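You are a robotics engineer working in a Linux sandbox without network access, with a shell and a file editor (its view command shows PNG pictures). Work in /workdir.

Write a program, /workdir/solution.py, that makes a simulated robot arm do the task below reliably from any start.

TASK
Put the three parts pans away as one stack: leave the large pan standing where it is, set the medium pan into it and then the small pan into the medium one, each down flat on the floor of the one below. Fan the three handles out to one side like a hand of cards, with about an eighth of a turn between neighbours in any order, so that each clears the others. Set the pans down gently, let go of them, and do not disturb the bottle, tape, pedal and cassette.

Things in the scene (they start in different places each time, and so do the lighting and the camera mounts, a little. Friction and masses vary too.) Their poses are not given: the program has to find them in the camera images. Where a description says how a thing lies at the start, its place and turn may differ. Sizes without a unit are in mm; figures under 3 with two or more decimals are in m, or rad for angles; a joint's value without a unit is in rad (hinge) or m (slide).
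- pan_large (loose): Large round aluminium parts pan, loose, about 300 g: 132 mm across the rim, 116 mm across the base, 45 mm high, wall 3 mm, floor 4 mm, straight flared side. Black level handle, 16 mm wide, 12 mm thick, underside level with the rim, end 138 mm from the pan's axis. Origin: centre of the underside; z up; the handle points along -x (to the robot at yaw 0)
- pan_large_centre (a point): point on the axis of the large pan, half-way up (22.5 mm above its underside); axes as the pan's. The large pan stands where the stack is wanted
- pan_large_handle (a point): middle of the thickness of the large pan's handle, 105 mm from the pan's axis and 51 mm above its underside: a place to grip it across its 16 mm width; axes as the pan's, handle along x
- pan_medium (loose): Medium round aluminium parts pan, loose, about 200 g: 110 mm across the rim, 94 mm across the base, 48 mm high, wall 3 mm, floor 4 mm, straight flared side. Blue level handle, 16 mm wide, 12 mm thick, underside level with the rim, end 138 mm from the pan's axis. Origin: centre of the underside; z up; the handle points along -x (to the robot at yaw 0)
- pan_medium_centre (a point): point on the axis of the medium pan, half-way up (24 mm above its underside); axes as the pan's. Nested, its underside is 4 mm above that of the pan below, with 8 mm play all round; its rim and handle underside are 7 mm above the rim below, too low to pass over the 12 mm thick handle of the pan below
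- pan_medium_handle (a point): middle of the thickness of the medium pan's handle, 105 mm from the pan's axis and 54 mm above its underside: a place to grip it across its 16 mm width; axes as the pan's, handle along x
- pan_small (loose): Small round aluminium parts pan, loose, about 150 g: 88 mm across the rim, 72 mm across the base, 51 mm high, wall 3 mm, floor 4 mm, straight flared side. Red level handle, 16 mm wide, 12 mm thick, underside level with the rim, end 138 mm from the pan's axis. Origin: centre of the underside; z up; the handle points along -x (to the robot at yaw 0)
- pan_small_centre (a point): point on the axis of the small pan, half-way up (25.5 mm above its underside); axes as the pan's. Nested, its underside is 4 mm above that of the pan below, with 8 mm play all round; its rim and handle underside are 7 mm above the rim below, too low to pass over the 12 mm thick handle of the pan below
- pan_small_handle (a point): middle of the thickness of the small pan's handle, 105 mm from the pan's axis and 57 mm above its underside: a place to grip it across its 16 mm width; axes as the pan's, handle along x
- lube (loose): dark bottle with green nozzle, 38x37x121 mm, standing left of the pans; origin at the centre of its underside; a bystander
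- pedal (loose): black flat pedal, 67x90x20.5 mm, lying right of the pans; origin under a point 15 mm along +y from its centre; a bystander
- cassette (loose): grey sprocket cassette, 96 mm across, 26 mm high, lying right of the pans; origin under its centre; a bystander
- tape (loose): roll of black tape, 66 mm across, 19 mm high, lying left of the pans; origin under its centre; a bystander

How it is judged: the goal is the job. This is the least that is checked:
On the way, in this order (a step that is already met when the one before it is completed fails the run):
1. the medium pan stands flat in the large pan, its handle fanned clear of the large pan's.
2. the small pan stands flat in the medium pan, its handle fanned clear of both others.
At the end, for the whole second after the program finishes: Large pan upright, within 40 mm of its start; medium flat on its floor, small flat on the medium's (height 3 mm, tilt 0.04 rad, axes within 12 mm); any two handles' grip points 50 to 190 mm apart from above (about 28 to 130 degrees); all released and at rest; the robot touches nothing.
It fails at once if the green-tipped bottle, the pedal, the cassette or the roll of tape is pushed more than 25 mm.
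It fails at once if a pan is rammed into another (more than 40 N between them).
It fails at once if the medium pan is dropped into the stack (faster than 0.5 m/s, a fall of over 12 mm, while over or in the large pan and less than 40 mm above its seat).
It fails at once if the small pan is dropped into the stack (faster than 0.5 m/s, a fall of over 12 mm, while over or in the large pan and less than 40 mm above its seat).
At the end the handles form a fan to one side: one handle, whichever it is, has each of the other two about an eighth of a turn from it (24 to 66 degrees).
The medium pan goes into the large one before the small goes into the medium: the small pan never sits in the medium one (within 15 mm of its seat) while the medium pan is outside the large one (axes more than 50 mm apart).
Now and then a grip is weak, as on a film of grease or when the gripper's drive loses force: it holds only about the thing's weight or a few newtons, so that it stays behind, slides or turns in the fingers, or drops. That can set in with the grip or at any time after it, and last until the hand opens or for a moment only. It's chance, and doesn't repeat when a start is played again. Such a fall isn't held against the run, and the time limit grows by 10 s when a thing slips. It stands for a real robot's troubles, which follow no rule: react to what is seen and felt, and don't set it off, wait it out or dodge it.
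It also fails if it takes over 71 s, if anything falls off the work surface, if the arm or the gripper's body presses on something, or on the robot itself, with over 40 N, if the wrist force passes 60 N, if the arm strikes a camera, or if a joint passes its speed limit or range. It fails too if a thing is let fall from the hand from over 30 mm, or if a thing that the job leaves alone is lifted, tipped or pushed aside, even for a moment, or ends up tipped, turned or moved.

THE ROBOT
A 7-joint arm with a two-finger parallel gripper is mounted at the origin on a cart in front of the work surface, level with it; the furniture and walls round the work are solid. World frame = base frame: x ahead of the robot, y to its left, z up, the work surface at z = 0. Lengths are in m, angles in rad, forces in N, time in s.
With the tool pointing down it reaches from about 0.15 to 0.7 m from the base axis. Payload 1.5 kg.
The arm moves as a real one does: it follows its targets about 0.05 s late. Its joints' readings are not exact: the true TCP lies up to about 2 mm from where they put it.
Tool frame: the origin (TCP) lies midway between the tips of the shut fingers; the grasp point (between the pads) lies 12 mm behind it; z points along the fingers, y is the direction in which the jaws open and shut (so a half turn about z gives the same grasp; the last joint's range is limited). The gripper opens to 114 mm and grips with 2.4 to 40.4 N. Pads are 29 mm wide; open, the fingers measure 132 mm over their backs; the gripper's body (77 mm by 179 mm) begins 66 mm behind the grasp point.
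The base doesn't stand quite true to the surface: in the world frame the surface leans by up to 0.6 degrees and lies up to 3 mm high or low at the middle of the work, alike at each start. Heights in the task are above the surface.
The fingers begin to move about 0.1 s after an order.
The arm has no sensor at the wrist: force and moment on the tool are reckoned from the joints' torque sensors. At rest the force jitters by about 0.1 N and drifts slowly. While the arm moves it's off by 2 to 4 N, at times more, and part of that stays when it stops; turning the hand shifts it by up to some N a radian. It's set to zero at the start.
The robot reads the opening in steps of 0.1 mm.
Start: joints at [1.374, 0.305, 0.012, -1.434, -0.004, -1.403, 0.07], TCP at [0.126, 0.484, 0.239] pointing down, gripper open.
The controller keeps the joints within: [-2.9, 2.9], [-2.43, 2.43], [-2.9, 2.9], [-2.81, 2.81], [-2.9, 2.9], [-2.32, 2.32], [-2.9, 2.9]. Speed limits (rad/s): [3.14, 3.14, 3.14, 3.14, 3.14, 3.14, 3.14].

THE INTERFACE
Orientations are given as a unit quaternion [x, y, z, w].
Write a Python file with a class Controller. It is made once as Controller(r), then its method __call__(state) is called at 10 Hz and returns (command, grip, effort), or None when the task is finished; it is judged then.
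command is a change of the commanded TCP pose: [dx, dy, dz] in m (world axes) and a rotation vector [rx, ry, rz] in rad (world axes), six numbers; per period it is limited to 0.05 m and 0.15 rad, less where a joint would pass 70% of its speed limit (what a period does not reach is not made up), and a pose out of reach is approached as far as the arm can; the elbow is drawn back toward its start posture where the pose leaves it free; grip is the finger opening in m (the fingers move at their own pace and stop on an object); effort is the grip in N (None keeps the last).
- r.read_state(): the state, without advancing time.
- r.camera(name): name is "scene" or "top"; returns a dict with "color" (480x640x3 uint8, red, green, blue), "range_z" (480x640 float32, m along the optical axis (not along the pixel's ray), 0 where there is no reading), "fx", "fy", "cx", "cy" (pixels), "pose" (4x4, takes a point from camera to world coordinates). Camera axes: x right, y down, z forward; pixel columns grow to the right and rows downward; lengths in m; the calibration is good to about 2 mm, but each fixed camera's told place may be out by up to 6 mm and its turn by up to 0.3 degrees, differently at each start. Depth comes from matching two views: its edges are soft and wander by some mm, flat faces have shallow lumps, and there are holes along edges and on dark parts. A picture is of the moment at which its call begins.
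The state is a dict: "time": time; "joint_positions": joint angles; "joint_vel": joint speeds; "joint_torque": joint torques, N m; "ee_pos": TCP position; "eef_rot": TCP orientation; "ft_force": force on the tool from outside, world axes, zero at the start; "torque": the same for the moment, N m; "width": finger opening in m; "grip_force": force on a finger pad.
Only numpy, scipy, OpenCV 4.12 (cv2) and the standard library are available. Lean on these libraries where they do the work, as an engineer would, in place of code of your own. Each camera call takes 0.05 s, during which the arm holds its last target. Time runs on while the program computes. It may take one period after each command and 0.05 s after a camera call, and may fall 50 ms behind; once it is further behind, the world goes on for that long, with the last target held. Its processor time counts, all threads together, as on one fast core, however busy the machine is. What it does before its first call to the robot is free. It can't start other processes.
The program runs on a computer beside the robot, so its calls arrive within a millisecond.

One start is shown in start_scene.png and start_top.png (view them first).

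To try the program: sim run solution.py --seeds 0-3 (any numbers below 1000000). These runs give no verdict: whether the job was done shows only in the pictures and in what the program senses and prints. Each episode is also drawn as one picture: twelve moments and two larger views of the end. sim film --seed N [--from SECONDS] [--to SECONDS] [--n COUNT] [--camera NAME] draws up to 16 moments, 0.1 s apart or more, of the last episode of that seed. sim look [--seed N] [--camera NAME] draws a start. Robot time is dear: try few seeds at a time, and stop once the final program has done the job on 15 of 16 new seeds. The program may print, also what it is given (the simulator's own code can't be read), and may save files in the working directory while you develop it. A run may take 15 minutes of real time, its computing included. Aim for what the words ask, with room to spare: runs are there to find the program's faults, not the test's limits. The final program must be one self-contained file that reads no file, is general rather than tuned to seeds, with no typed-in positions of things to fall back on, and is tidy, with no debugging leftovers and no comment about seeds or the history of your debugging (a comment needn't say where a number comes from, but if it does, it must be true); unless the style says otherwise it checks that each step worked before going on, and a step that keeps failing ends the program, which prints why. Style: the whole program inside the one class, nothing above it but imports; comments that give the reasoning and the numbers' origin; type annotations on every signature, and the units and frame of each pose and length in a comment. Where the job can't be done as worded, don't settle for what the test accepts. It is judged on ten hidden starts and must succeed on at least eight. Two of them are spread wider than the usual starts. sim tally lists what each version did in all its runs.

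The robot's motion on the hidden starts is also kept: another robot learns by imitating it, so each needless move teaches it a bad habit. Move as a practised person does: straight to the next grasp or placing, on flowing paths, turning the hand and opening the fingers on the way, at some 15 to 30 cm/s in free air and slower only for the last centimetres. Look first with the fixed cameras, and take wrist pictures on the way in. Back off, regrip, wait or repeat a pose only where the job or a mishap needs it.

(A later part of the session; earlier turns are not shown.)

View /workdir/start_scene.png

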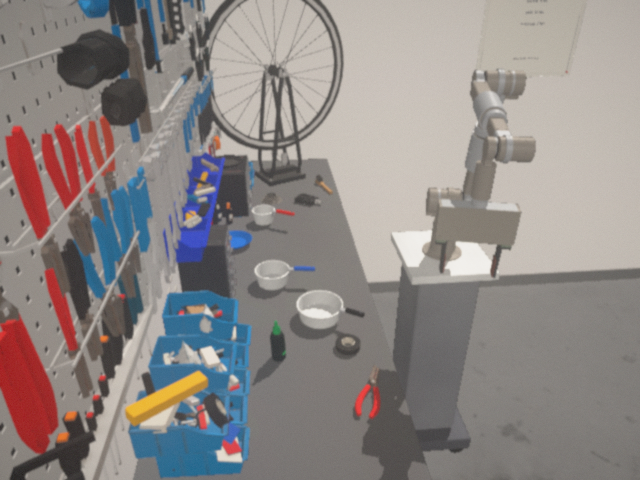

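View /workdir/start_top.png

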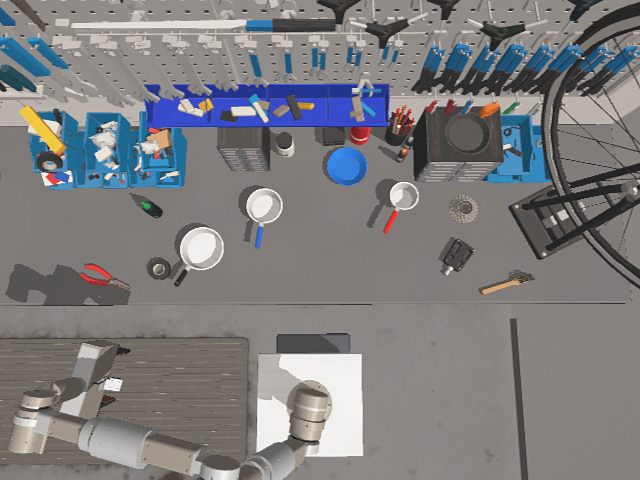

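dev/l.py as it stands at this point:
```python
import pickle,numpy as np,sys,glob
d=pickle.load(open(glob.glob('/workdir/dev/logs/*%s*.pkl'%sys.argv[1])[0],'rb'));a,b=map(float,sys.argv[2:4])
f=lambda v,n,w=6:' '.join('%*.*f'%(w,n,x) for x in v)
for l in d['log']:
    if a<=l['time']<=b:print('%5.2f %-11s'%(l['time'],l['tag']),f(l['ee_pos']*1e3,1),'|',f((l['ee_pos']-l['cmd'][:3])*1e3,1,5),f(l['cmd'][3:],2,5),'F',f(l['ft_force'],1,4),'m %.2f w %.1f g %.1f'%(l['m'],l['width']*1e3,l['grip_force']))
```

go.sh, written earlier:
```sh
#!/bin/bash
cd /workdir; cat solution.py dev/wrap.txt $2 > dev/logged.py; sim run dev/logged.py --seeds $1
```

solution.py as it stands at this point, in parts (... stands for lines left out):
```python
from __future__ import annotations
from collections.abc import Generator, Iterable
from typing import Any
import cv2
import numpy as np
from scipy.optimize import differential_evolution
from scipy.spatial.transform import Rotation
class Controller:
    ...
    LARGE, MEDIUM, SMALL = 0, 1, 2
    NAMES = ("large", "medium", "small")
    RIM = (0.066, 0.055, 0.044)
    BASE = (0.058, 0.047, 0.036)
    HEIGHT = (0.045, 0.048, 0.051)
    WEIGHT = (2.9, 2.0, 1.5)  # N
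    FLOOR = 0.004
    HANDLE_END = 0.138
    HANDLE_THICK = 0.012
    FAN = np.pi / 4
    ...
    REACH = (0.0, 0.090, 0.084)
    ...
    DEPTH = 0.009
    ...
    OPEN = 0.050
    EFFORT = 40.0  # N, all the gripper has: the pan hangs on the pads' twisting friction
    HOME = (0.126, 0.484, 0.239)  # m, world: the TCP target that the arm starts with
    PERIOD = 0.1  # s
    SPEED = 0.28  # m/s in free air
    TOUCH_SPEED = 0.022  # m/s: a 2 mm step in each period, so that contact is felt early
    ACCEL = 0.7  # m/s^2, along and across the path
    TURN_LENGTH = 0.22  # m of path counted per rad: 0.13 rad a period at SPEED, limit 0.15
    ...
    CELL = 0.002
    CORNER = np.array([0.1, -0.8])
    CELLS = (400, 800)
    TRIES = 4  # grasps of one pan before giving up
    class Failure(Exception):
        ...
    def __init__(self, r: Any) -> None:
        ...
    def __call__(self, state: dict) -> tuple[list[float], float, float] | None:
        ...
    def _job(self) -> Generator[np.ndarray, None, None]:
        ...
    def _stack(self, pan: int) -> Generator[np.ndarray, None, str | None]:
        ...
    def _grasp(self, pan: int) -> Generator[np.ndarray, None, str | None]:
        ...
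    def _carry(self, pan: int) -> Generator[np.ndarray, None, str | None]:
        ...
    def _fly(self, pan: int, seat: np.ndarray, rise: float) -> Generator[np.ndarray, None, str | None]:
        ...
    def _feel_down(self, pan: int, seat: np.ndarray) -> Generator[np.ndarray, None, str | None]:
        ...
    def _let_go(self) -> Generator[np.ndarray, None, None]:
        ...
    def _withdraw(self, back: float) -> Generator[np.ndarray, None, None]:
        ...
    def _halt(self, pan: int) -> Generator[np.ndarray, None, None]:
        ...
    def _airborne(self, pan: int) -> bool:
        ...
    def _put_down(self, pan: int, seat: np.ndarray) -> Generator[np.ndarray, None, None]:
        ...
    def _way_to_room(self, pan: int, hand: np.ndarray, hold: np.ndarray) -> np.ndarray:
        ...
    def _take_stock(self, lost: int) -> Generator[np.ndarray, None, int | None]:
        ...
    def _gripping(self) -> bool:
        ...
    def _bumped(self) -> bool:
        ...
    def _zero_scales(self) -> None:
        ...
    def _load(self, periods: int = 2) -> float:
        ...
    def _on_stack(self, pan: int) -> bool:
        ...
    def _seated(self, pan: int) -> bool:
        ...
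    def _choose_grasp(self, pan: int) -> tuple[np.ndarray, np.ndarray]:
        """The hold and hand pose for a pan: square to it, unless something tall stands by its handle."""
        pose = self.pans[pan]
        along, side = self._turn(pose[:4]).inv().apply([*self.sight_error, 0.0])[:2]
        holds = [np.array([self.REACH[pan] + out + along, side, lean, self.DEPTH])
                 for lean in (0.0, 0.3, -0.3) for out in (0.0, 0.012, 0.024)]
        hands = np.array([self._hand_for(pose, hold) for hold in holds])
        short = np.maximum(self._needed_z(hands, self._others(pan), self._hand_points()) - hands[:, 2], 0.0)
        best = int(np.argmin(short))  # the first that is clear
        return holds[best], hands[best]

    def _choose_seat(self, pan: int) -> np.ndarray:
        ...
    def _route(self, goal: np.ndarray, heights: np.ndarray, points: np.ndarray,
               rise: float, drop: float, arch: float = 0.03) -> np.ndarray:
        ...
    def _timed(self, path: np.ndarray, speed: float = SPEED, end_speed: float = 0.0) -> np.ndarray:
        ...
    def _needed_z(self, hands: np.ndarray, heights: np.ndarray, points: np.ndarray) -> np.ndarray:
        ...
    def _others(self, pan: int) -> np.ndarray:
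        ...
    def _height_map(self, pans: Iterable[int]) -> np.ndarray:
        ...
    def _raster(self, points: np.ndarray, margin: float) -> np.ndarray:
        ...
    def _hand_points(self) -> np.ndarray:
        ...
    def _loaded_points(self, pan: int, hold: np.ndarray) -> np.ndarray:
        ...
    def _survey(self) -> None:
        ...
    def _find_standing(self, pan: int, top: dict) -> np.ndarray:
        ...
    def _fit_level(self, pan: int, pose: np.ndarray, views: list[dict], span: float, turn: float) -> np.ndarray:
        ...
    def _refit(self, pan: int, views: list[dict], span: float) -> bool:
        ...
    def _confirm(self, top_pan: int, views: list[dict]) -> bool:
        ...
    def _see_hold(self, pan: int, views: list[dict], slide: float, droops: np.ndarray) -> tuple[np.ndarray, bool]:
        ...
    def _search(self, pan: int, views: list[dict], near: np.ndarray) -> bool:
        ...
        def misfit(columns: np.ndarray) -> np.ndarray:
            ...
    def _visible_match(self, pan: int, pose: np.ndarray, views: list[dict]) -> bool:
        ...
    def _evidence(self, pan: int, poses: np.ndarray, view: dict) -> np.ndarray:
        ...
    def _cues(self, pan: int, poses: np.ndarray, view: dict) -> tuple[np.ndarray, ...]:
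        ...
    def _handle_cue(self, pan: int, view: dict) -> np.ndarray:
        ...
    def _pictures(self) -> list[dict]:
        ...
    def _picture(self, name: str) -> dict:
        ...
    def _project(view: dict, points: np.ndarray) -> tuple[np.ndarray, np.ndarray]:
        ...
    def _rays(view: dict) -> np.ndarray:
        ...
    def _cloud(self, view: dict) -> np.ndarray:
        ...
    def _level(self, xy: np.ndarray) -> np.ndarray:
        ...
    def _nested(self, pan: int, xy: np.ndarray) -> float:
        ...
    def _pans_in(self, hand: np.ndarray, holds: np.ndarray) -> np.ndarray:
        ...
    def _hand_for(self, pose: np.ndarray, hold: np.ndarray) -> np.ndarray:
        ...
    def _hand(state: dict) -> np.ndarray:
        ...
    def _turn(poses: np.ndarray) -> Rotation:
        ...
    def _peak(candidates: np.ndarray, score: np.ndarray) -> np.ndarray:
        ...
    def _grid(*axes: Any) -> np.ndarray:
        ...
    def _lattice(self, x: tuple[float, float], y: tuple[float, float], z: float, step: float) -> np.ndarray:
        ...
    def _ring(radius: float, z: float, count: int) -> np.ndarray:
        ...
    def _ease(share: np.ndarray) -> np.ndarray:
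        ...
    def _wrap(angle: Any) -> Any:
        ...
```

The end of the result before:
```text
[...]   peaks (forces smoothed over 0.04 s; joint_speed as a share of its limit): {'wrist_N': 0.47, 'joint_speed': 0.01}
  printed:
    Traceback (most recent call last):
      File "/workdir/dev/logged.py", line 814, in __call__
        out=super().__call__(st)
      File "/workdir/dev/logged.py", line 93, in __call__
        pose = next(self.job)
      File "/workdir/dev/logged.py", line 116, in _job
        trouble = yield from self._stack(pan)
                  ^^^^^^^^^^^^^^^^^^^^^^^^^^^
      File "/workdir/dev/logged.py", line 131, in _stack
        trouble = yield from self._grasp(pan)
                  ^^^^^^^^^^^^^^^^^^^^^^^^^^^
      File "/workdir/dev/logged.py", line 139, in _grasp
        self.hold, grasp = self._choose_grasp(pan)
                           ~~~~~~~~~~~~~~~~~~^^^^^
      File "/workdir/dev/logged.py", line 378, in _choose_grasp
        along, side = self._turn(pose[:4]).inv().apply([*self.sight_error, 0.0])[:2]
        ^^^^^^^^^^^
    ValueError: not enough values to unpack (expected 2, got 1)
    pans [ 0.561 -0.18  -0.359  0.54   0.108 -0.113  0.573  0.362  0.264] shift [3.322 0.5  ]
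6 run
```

```bash
cd /workdir; sed -i 's/self._turn(pose\[:4\]).inv().apply(\[\*self.sight_error, 0.0\])\[:2\]/self._turn(pose).inv().apply([*self.sight_error, 0.0])[:2]/' solution.py; dev/go.sh 1 && dev/go.sh 4-8
```

```text
seed 1: ran (18.6 s, 0.2 s of it while the program computed)
  peaks (forces smoothed over 0.04 s; joint_speed as a share of its limit): {'wrist_N': 7.04, 'joint_speed': 0.52}
  printed:
    pans [ 0.514  0.37   0.706  0.596 -0.282 -0.47   0.591  0.109 -0.12 ] shift [5.007 2.74 ]
    5.7 fly: the grip gave way 0.015912 19.477127194404602
    6.0 hold 1 [93.828  8.432  0.282 11.09 ] True [[24, 0, 35, 0], [26, 3, 48, 12]]
    7.7 hold 1 [91.787  7.984  0.258 11.09 ] True [[35, 3, 48, 5], [35, 6, 42, 12]]
    9.7 touch dz -2.1 F 8.6
    12.4 confirm 1 True [ 0.529 -0.814] [[32, 11, 48, 12], [34, 11, 48, 12]]
    13.7 hold 2 [89.414  8.426 -0.002  9.702] True [[32, 5, 42, 6], [42, 8, 48, 12]]
    15.6 touch dz -1.1 F 6.2
    17.1 confirm 2 True [ 1.37  -0.792] [[32, 6, 48, 7], [39, 12, 48, 12]]
    The pans are stacked and their handles fanned.
    END med-large [ 0.385 -0.319] small-med [ 1.446 -0.616] fan [-89. -44.] large moved [ 0.151 -0.017]
    log 3696_1432
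seed 1 drawn, picture: /workdir/pics/film_22_1.png
1 run
seed 4: ran (16.13 s, 0.23 s of it while the program computed)
  peaks (forces smoothed over 0.04 s; joint_speed as a share of its limit): {'wrist_N': 7.99, 'joint_speed': 0.48}
  printed:
    pans [ 0.593  0.072 -0.759  0.636  0.256 -0.648  0.602 -0.284 -0.351] shift [ 4.    -0.872]
    4.1 hold 1 [89.222 -0.288  0.007 11.96 ] True [[36, 3, 48, 5], [20, 6, 31, 12]]
    6.1 touch dz -0.8 F 9.9
    9.0 confirm 1 True [ 0.196 -0.514] [[37, 11, 48, 12], [37, 11, 48, 12]]
    9.9 fly: the grip gave way 0.015912 24.010129272937775
    10.2 hold 2 [86.979 -1.884  0.203  9.441] True [[0, 0, 2, 0], [21, 6, 48, 12]]
    11.2 hold 2 [85.799 -0.815  0.197  9.441] True [[22, 0, 26, 4], [29, 7, 48, 12]]
    13.1 touch dz -0.5 F 7.9
    14.6 confirm 2 True [ 5.752 -0.819] [[36, 5, 48, 6], [39, 11, 48, 12]]
    The pans are stacked and their handles fanned.
    END med-large [ 0.199 -0.364] small-med [ 5.632 -1.145] fan [-44.  46.] large moved [ 0.001 -0.052]
    log 0718_1463
seed 5: ran (18.45 s, 0.2 s of it while the program computed)
  peaks (forces smoothed over 0.04 s; joint_speed as a share of its limit): {'wrist_N': 9.06, 'joint_speed': 0.55}
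  printed:
    pans [ 0.487 -0.25  -0.167  0.664  0.03  -0.332  0.553  0.263 -0.518] shift [ 4.26  -0.999]
    5.2 hold 1 [88.545 -2.276 -0.01  11.661] True [[12, 1, 16, 2], [32, 6, 48, 12]]
    7.0 touch dz -0.4 F 10.1
    10.7 confirm 1 True [ 0.042 -0.793] [[36, 11, 48, 12], [24, 0, 34, 0]]
    11.6 hold 2 [83.067  1.101 -0.004  9.513] True [[47, 7, 48, 12]]
    11.9 hold 2 [84.06   1.066  0.178  9.513] True [[38, 7, 48, 12]]
    11.9 fly: it moved in the fingers 0.01581 39.99866545200348
    12.2 hold 2 [85.362  0.645  0.179  9.513] True [[33, 5, 48, 6], [37, 7, 48, 12]]
    12.8 hold 2 [83.668  1.358  0.176  9.513] True [[38, 8, 48, 12]]
    13.6 hold 2 [84.704  1.562  0.179  9.513] True [[38, 1, 48, 5], [33, 7, 44, 12]]
    15.4 touch dz 0.6 F 6.4
    16.9 confirm 2 True [ 1.452 -1.573] [[36, 0, 47, 1], [34, 10, 48, 12]]
    The pans are stacked and their handles fanned.
    END med-large [-0.143 -0.992] small-med [ 1.371 -0.41 ] fan [ 44. -46.] large moved [ 0.255 -0.36 ]
    log 2495_1467
seed 6: ran (16.55 s, 0.15 s of it while the program computed)
  peaks (forces smoothed over 0.04 s; joint_speed as a share of its limit): {'wrist_N': 11.09, 'joint_speed': 0.37}
  printed:
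    pans [ 0.561 -0.18  -0.359  0.54   0.108 -0.113  0.573  0.362  0.264] shift [3.322 0.5  ]
    4.2 hold 1 [90.469 -0.094 -0.01  10.942] True [[25, 2, 33, 7], [36, 6, 48, 12]]
    6.2 touch dz -1.0 F 12.6
    9.2 confirm 1 True [4.686 0.837] [[36, 11, 48, 12], [34, 9, 48, 12]]
    11.5 hold 2 [84.656 -3.117 -0.016 10.073] True [[14, 2, 18, 2], [31, 7, 48, 12]]
    13.6 touch dz -1.8 F 12.0
    15.1 confirm 2 True [ 2.341 -1.845] [[21, 0, 29, 0], [34, 10, 48, 12]]
    The pans are stacked and their handles fanned.
    END med-large [5.8   1.019] small-med [ 1.066 -1.986] fan [-44.  43.] large moved [ 0.746 -0.195]
    log 1802_1464
seed 7: ran (14.81 s, 0.16 s of it while the program computed)
  peaks (forces smoothed over 0.04 s; joint_speed as a share of its limit): {'wrist_N': 9.46, 'joint_speed': 0.48}
  printed:
    pans [ 0.555 -0.143 -0.226  0.449  0.383  0.353  0.685  0.015 -0.241] shift [-3.427  2.75 ]
    4.6 hold 1 [91.011  2.072 -0.005 11.63 ] True [[25, 0, 27, 0], [38, 3, 48, 12]]
    6.6 touch dz -0.7 F 12.8
    9.0 confirm 1 True [ 1.634 -0.233] [[39, 11, 48, 12], [25, 9, 32, 12]]
    10.0 hold 2 [82.603  2.326  0.007 11.21 ] True [[19, 2, 22, 3], [45, 5, 48, 12]]
    10.4 hold 2 [81.044  3.662  0.002 11.21 ] True [[39, 6, 48, 12]]
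    11.8 touch dz 0.5 F 8.5
    13.3 confirm 2 True [ 0.127 -1.417] [[38, 0, 48, 1], [38, 11, 48, 12]]
    The pans are stacked and their handles fanned.
    END med-large [ 1.729 -0.34 ] small-med [ 0.122 -0.975] fan [ 43. -49.] large moved [ 0.456 -0.692]
    log 1431_1461
seed 8: ran (15.46 s, 0.16 s of it while the program computed)
  peaks (forces smoothed over 0.04 s; joint_speed as a share of its limit): {'wrist_N': 6.77, 'joint_speed': 0.53}
  printed:
    pans [ 0.575  0.105  0.315  0.543 -0.176  0.215  0.624  0.295 -0.101] shift [ 2.975 -0.249]
    5.1 hold 1 [90.363 -3.345 -0.013 10.77 ] True [[16, 2, 27, 6], [31, 4, 48, 12]]
    7.1 touch dz -0.7 F 8.4
    9.6 confirm 1 True [ 0.74  -1.763] [[35, 11, 48, 12], [18, 0, 27, 0]]
    10.6 hold 2 [85.819 -1.408  0.004 11.067] True [[25, 7, 31, 8], [38, 7, 48, 12]]
    11.0 hold 2 [84.109  0.465 -0.004 11.067] True [[35, 7, 48, 12]]
    11.3 hold 2 [85.501 -0.532 -0.002 11.067] True [[30, 7, 48, 12]]
    12.5 touch dz -0.3 F 5.3
    14.0 confirm 2 True [1.098 0.17 ] [[35, 3, 48, 4], [35, 11, 48, 12]]
    The pans are stacked and their handles fanned.
    END med-large [ 0.895 -1.832] small-med [1.504 0.268] fan [ 45. -46.] large moved [ 0.507 -0.21 ]
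    log 1049_1498
seed 4 drawn, picture: /workdir/pics/film_27_4.png
seed 5 drawn, picture: /workdir/pics/film_27_5.png
seed 6 drawn, picture: /workdir/pics/film_27_6.png
seed 7 drawn, picture: /workdir/pics/film_27_7.png
seed 8 drawn, picture: /workdir/pics/film_27_8.png
5 run
```

View /workdir/pics/film_27_5.png

```bash
cd /workdir; python3 dev/l.py 1802 3.5 9.5; python3 dev/l.py 2495 10.5 13
```

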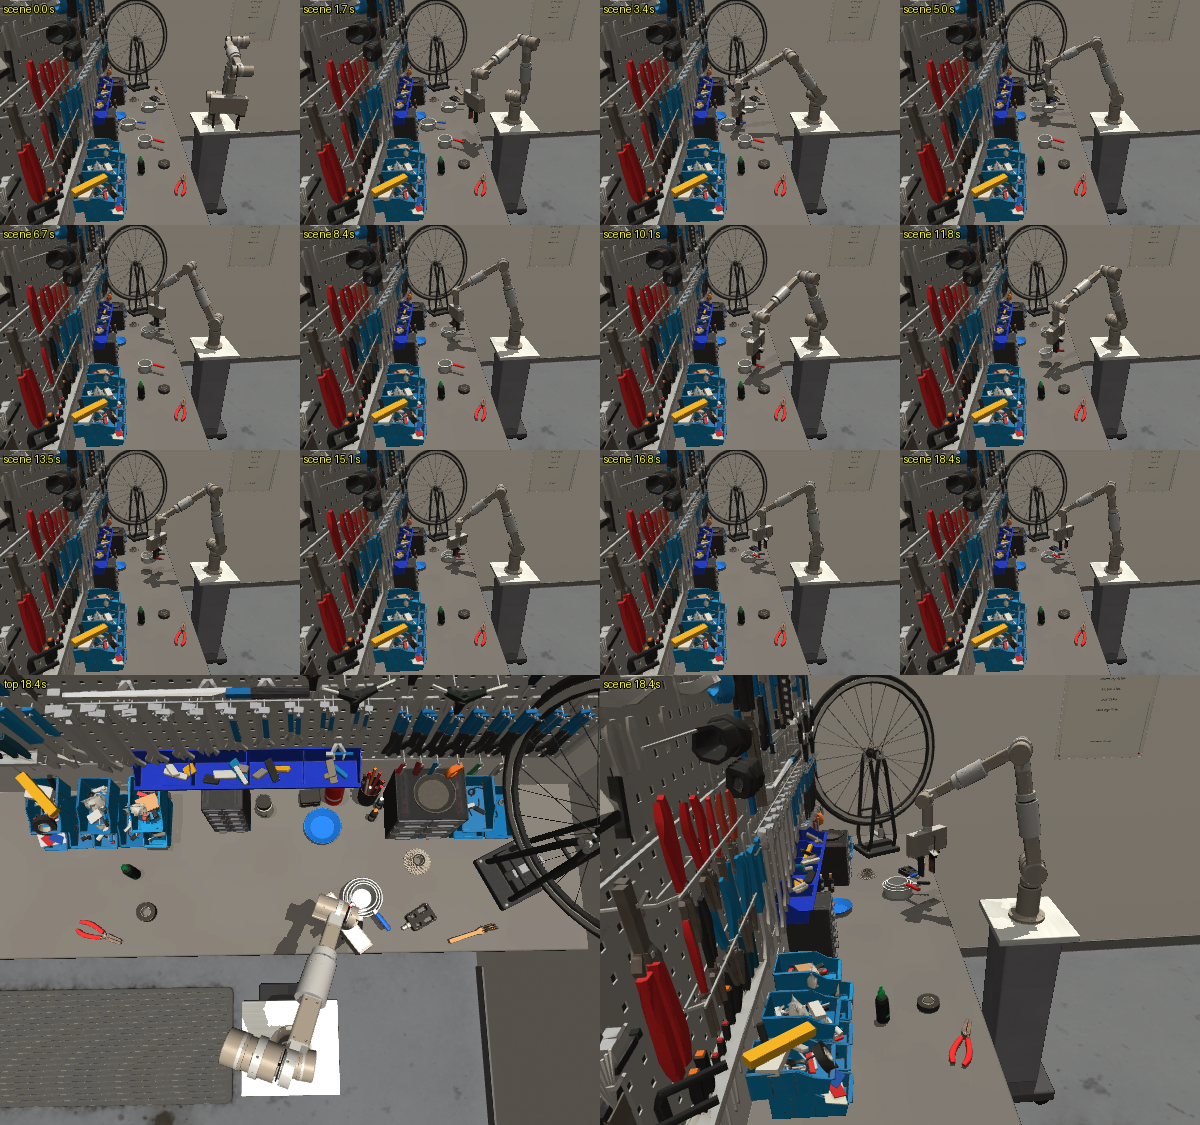

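```text
 3.55 _fly         448.9  117.4   44.9 |  -2.0  -0.5 -13.3 -0.11  0.00 F  1.3 -2.7 -2.2 m 1.83 w 15.8 g 40.0
 3.65 _fly         445.8  116.4   50.5 |  -5.5  -0.2 -23.7 -0.12  0.00 F -1.3 -3.4 -3.3 m 2.14 w 15.8 g 40.0
 3.75 _fly         447.0  116.1   64.0 |  -6.4   6.0 -28.0 -0.13  0.00 F -1.1 -4.0 -2.9 m 1.82 w 15.8 g 40.0
 3.85 _fly         448.3  115.3   81.5 |  -9.2  17.2 -24.8 -0.18  0.00 F -0.8 -1.5 -4.1 m 1.56 w 15.8 g 40.0
 3.95 _fly         452.1  107.6   97.9 | -11.6  28.0 -19.6 -0.26  0.00 F  2.1 -2.4 -3.4 m 1.61 w 15.8 g 40.0
 4.05 _fly         457.4   92.7  110.6 | -14.1  36.0 -14.0 -0.38  0.00 F  0.8 -1.5 -0.7 m 1.74 w 15.8 g 40.0
 4.20 _fly         464.7   70.4  120.9 | -13.6  33.8  -6.7 -0.50  0.00 F  0.5  0.9 -2.9 m 2.89 w 15.8 g 40.0
 4.35 _fly         474.2   48.1  127.6 | -10.7  31.3  -1.0 -0.62  0.00 F  0.8 -0.7 -2.1 m 2.13 w 15.8 g 40.0
 4.45 _fly         480.2   29.8  129.2 | -11.3  32.6   0.6 -0.74  0.00 F  0.7 -3.0 -3.3 m 1.52 w 15.8 g 40.0
 4.55 _fly         486.9    8.0  130.1 | -11.5  31.3   2.3 -0.87  0.00 F -1.4 -2.1 -1.6 m 1.53 w 15.8 g 40.0
 4.65 _fly         493.6  -13.0  129.4 | -12.5  33.1   4.0 -0.99  0.00 F -0.6 -4.0 -0.5 m 1.37 w 15.8 g 40.0
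 4.75 _fly         501.1  -32.9  127.9 | -12.9  36.7   7.5 -1.09  0.00 F -2.7 -4.7 -0.8 m 1.48 w 15.8 g 40.0
 4.85 _fly         509.6  -54.2  124.1 | -10.1  32.1  11.3 -1.14  0.00 F -1.1 -3.7 -1.0 m 1.49 w 15.8 g 40.0
 4.95 _fly         516.4  -78.6  117.9 |  -6.4  17.0  14.9 -1.14  0.00 F -1.1 -3.1 -1.7 m 1.98 w 15.8 g 40.0
 5.05 _fly         520.9  -94.9  109.6 |  -2.6   3.0  19.8 -1.14  0.00 F -1.4 -5.8 -1.9 m 1.26 w 15.8 g 40.0
 5.15 _fly         523.3  -98.9   99.1 |  -0.3  -1.0  20.2 -1.14  0.00 F -1.1 -4.4 -1.2 m 1.05 w 15.8 g 40.0
 5.25 _fly         525.2  -98.1   86.0 |   1.7  -0.3  15.5 -1.14  0.00 F -1.1 -3.2 -0.5 m 1.79 w 15.8 g 40.0
 5.35 _fly         523.7  -96.7   75.1 |   0.2   1.1  11.0 -1.14  0.00 F -3.3 -3.2 -0.8 m 1.93 w 15.8 g 40.0
 5.45 _fly         524.0  -96.2   67.1 |   0.5   1.7   8.0 -1.14  0.00 F -2.0 -4.3 -0.5 m 1.65 w 15.8 g 40.0
 5.55 _fly         524.0  -95.8   61.2 |   0.5   2.1   5.4 -1.14  0.00 F -1.2 -5.8 -1.8 m 1.40 w 15.8 g 40.0
 5.65 _feel_down   523.9  -96.1   56.9 |   0.4   1.8   3.4 -1.14  0.00 F  0.0 -4.7 -2.0 m 1.50 w 15.8 g 40.0
 5.75 _feel_down   523.7  -97.2   54.2 |   0.2   0.7   2.8 -1.14  0.00 F -2.6 -2.9 -1.1 m 1.62 w 15.8 g 40.0
 5.85 _feel_down   523.7  -97.8   52.0 |   0.2   0.0   2.9 -1.14  0.00 F -0.8 -4.3 -2.4 m 1.57 w 15.8 g 40.0
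 5.95 _feel_down   523.6  -98.0   49.8 |   0.1  -0.2   2.8 -1.14  0.00 F -1.0 -3.5 -2.9 m 1.49 w 15.8 g 40.0
 6.05 _feel_down   523.6  -98.1   47.6 |   0.1  -0.3   2.8 -1.14  0.00 F -1.1 -2.8 -1.9 m 1.57 w 15.8 g 40.0
 6.15 _feel_down   524.2  -98.3   46.9 |   0.7  -0.4   0.0 -1.14  0.00 F -2.1 -1.7  9.0 m -4.61 w 15.8 g 40.0
 6.25 _let_go      524.8  -98.7   46.7 |   1.3  -0.8  -0.1 -1.14  0.00 F -2.7 -1.5 11.2 m -5.81 w 15.8 g 40.0
 6.35 _let_go      524.8  -98.7   46.8 |   1.3  -0.9  -0.1 -1.14  0.00 F -2.7 -1.8  9.8 m -5.23 w 15.8 g 40.0
 6.45 _let_go      525.0  -98.8   44.9 |   1.5  -1.0  -1.9 -1.14  0.00 F -1.7 -5.0  0.1 m -0.54 w 22.7 g 0.0
 6.55 _grasp       522.6  -98.5   43.7 |  -0.9  -0.6  -6.7 -1.14  0.00 F -2.7 -4.1 -0.9 m -0.11 w 33.6 g 0.0
 6.65 _grasp       523.6  -98.6   45.6 |   0.1  -0.7 -14.8 -1.14  0.00 F -2.3 -3.8 -1.1 m -0.15 w 44.8 g 0.0
 6.75 _grasp       520.0  -97.9   51.9 |  -3.4  -1.4 -22.3 -1.14  0.00 F -2.6 -4.7 -1.8 m 0.01 w 49.4 g 0.0
 6.85 _grasp       521.0  -98.1   65.1 |  -1.7 -11.4 -18.2 -1.12  0.00 F -2.5 -3.6 -0.2 m -0.14 w 49.9 g 0.0
 6.95 _grasp       522.3  -97.6   78.7 |   0.9 -28.8 -11.5 -1.09  0.00 F -1.8 -5.8  0.6 m -0.44 w 50.0 g 0.0
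 7.05 _grasp       522.2  -80.8   87.5 |   2.6 -37.2  -8.2 -1.02  0.00 F -2.9 -6.0  0.6 m -0.40 w 50.0 g 0.0
 7.15 _grasp       523.3  -57.7   94.4 |   5.7 -41.3  -4.8 -0.94  0.00 F -1.1 -5.9  0.3 m -0.37 w 50.0 g 0.0
 7.25 _grasp       520.8  -29.5   98.8 |   5.2 -40.4  -2.7 -0.84  0.00 F -0.5 -3.5  0.5 m -0.15 w 50.0 g 0.0
 7.35 _grasp       519.0   -1.1  101.8 |   5.4 -39.4  -1.3 -0.74  0.00 F -1.2 -5.1  0.3 m -0.28 w 50.0 g 0.0
 7.45 _grasp       517.3   27.4  103.7 |   5.6 -38.3  -0.3 -0.63  0.00 F -1.4 -4.4 -0.7 m -0.21 w 50.0 g 0.0
 7.55 _grasp       515.0   55.8  104.9 |   5.3 -37.3   0.4 -0.51  0.00 F -0.2 -3.4  1.2 m -0.02 w 50.0 g 0.0
 7.65 _grasp       512.7   83.7  105.4 |   5.0 -36.9   0.7 -0.40  0.00 F  0.4 -3.3  0.2 m -0.19 w 50.0 g 0.0
 7.75 _grasp       508.6  110.5  104.9 |   2.9 -37.5   0.3 -0.28  0.00 F -0.1 -4.8 -1.1 m 0.05 w 50.0 g 0.0
 7.85 _grasp       504.7  137.2  106.5 |   1.0 -38.2   2.4 -0.17  0.00 F -0.2 -3.3  0.5 m -0.29 w 50.0 g 0.0
 7.95 _grasp       502.6  164.5  107.2 |   0.9 -38.4   4.0 -0.06  0.00 F -0.1 -2.6 -0.5 m -0.19 w 50.0 g 0.0
 8.05 _grasp       500.9  192.0  106.9 |   1.3 -38.3   5.1  0.03  0.00 F  0.3 -3.1  0.7 m 0.11 w 50.0 g 0.0
 8.15 _grasp       499.2  219.4  105.8 |   1.5 -38.2   6.2  0.12  0.00 F -1.1 -2.0 -0.3 m -0.03 w 50.0 g 0.0
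 8.25 _grasp       497.5  246.7  104.1 |   1.8 -38.1   7.9  0.19  0.00 F  1.0 -3.0 -1.7 m 0.20 w 50.0 g 0.0
 8.35 _grasp       495.9  273.8  101.4 |   1.9 -34.4   9.8  0.24  0.00 F  1.5 -2.7 -0.2 m -0.18 w 50.0 g 0.0
 8.45 _grasp       493.8  300.0   97.5 |   1.1 -25.4  11.5  0.26  0.00 F -0.4 -2.0 -0.1 m 0.12 w 50.0 g 0.0
 8.55 _grasp       491.6  321.2   92.0 |  -0.3 -15.7  13.5  0.26  0.00 F -0.4 -1.1  0.5 m 0.06 w 50.0 g 0.0
 8.65 _grasp       490.4  334.6   84.2 |  -1.3  -5.9  15.2  0.26  0.00 F -0.4 -1.2 -0.2 m 0.05 w 50.0 g 0.0
 8.75 _grasp       489.8  342.1   74.5 |  -1.9   1.6  13.4  0.26  0.00 F -0.3 -1.1  0.2 m 0.18 w 50.0 g 0.0
 8.85 _grasp       492.9  342.3   66.1 |   1.3   1.9  11.1  0.26  0.00 F -0.7 -3.1  1.5 m 0.10 w 50.0 g 0.0
 8.95 _grasp       493.6  340.1   58.7 |   1.9  -0.3   8.3  0.26  0.00 F  0.2  0.6  0.8 m 0.10 w 50.0 g 0.0
 9.05 _grasp       494.3  337.8   52.8 |   2.7  -2.6   4.4  0.26  0.00 F  0.3 -1.4 -0.3 m 0.13 w 50.0 g 0.0
 9.15 _grasp       494.4  336.9   49.1 |   2.8  -3.6   0.7  0.26  0.00 F -0.3 -2.5  0.3 m 0.18 w 50.0 g 0.0
 9.25 _grasp       492.9  339.1   48.0 |   1.2  -1.4  -0.4  0.26  0.00 F  1.0 -3.0  1.0 m 0.11 w 50.0 g 0.0
 9.45 _grasp       489.9  343.2   47.9 |  -1.8   2.7  -0.5  0.26  0.00 F  0.7 -3.6 -0.3 m -0.11 w 32.2 g 0.0
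10.55 _grasp       481.3  304.6   49.7 |   1.8  -2.1   0.8 -0.52  0.00 F  3.2 -2.9 -0.2 m 0.37 w 50.0 g 0.0
10.65 _grasp       480.8  305.6   48.5 |   1.3  -1.2  -0.3 -0.52  0.00 F  2.4 -2.4  0.3 m 0.06 w 50.0 g 0.0
10.85 _grasp       480.3  306.4   48.4 |   0.8  -0.4  -0.4 -0.52  0.00 F  2.3 -1.8  1.9 m -0.30 w 32.2 g 0.0
10.95 _grasp       480.1  306.5   48.4 |   0.6  -0.3  -0.5 -0.52  0.00 F  2.8 -2.2  1.4 m -0.05 w 21.0 g 0.0
11.05 _fly         479.7  306.4   48.3 |   0.2  -0.4  -4.1 -0.52  0.00 F  3.3 -2.3  1.2 m -0.21 w 15.8 g 39.9
11.15 _fly         479.2  306.4   48.3 |  -0.3  -0.4 -14.4 -0.52  0.00 F  3.5 -1.7 -0.3 m -1.07 w 15.8 g 39.9
11.25 _fly         474.9  304.2   51.7 |  -4.3   0.9 -26.3 -0.52  0.00 F  3.3 -2.2 -1.9 m 0.91 w 15.8 g 39.9
11.35 _fly         474.8  304.4   65.0 |  -3.5  12.4 -26.0 -0.53  0.00 F  3.5 -1.4 -4.0 m 0.77 w 15.8 g 39.9
11.45 _fly         474.9  302.9   81.8 |  -1.6  31.0 -20.8 -0.54  0.00 F  1.8 -0.5 -1.6 m 0.23 w 15.8 g 39.9
11.55 _fly         475.8  287.1   96.7 |   1.6  41.6 -14.5 -0.56  0.00 F  3.2 -1.1 -0.2 m 0.62 w 15.8 g 39.9
11.70 _fly         476.8  260.6  106.5 |   4.9  42.3 -10.4 -0.58  0.00 F  3.5  3.6 -3.3 m 0.05 w 15.8 g 40.0
11.80 _fly         470.6  235.1  114.1 |   1.1  44.3  -6.8 -0.60  0.00 F  1.0 -1.3 -1.6 m 0.20 w 15.8 g 40.0
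11.90 _halt        470.8  204.4  119.3 |   1.3  13.6  -1.6 -0.60  0.00 F  3.0 -0.9 -1.6 m 0.92 w 15.8 g 40.0
12.05 _halt        472.9  186.6  121.6 |   3.4  -4.1   0.7 -0.60  0.00 F  4.1 -3.4 -2.3 m 1.32 w 15.8 g 40.0
12.15 _halt        467.1  195.1  120.9 |  -2.4   4.3  -0.0 -0.60  0.00 F  0.5 -0.3 -1.6 m -0.19 w 15.8 g 40.0
12.25 _halt        469.5  190.6  120.8 |  -0.0  -0.1  -0.0 -0.60  0.00 F  2.5 -3.7 -0.7 m 1.33 w 15.8 g 40.0
12.50 _fly         468.8  192.9  120.8 |  -0.6   4.6  -2.1 -0.60 -0.00 F  2.6 -1.8 -2.0 m 1.01 w 15.8 g 40.0
12.60 _fly         469.0  191.3  120.8 |   0.5  12.4  -4.2 -0.61 -0.00 F  2.0 -3.0  0.2 m 0.87 w 15.8 g 40.0
12.70 _fly         469.5  187.1  122.4 |   2.4  24.3  -4.3 -0.62 -0.01 F  2.7 -0.3 -1.9 m 0.68 w 15.8 g 40.0
12.80 _fly         467.5  172.9  124.7 |   2.3  32.7  -3.4 -0.64 -0.02 F  2.0 -2.5 -0.3 m 0.35 w 15.8 g 40.0
12.95 _fly         468.4  150.9  126.6 |   5.5  37.4  -2.5 -0.66 -0.03 F  4.5  1.4 -2.0 m 0.36 w 15.8 g 40.0
```

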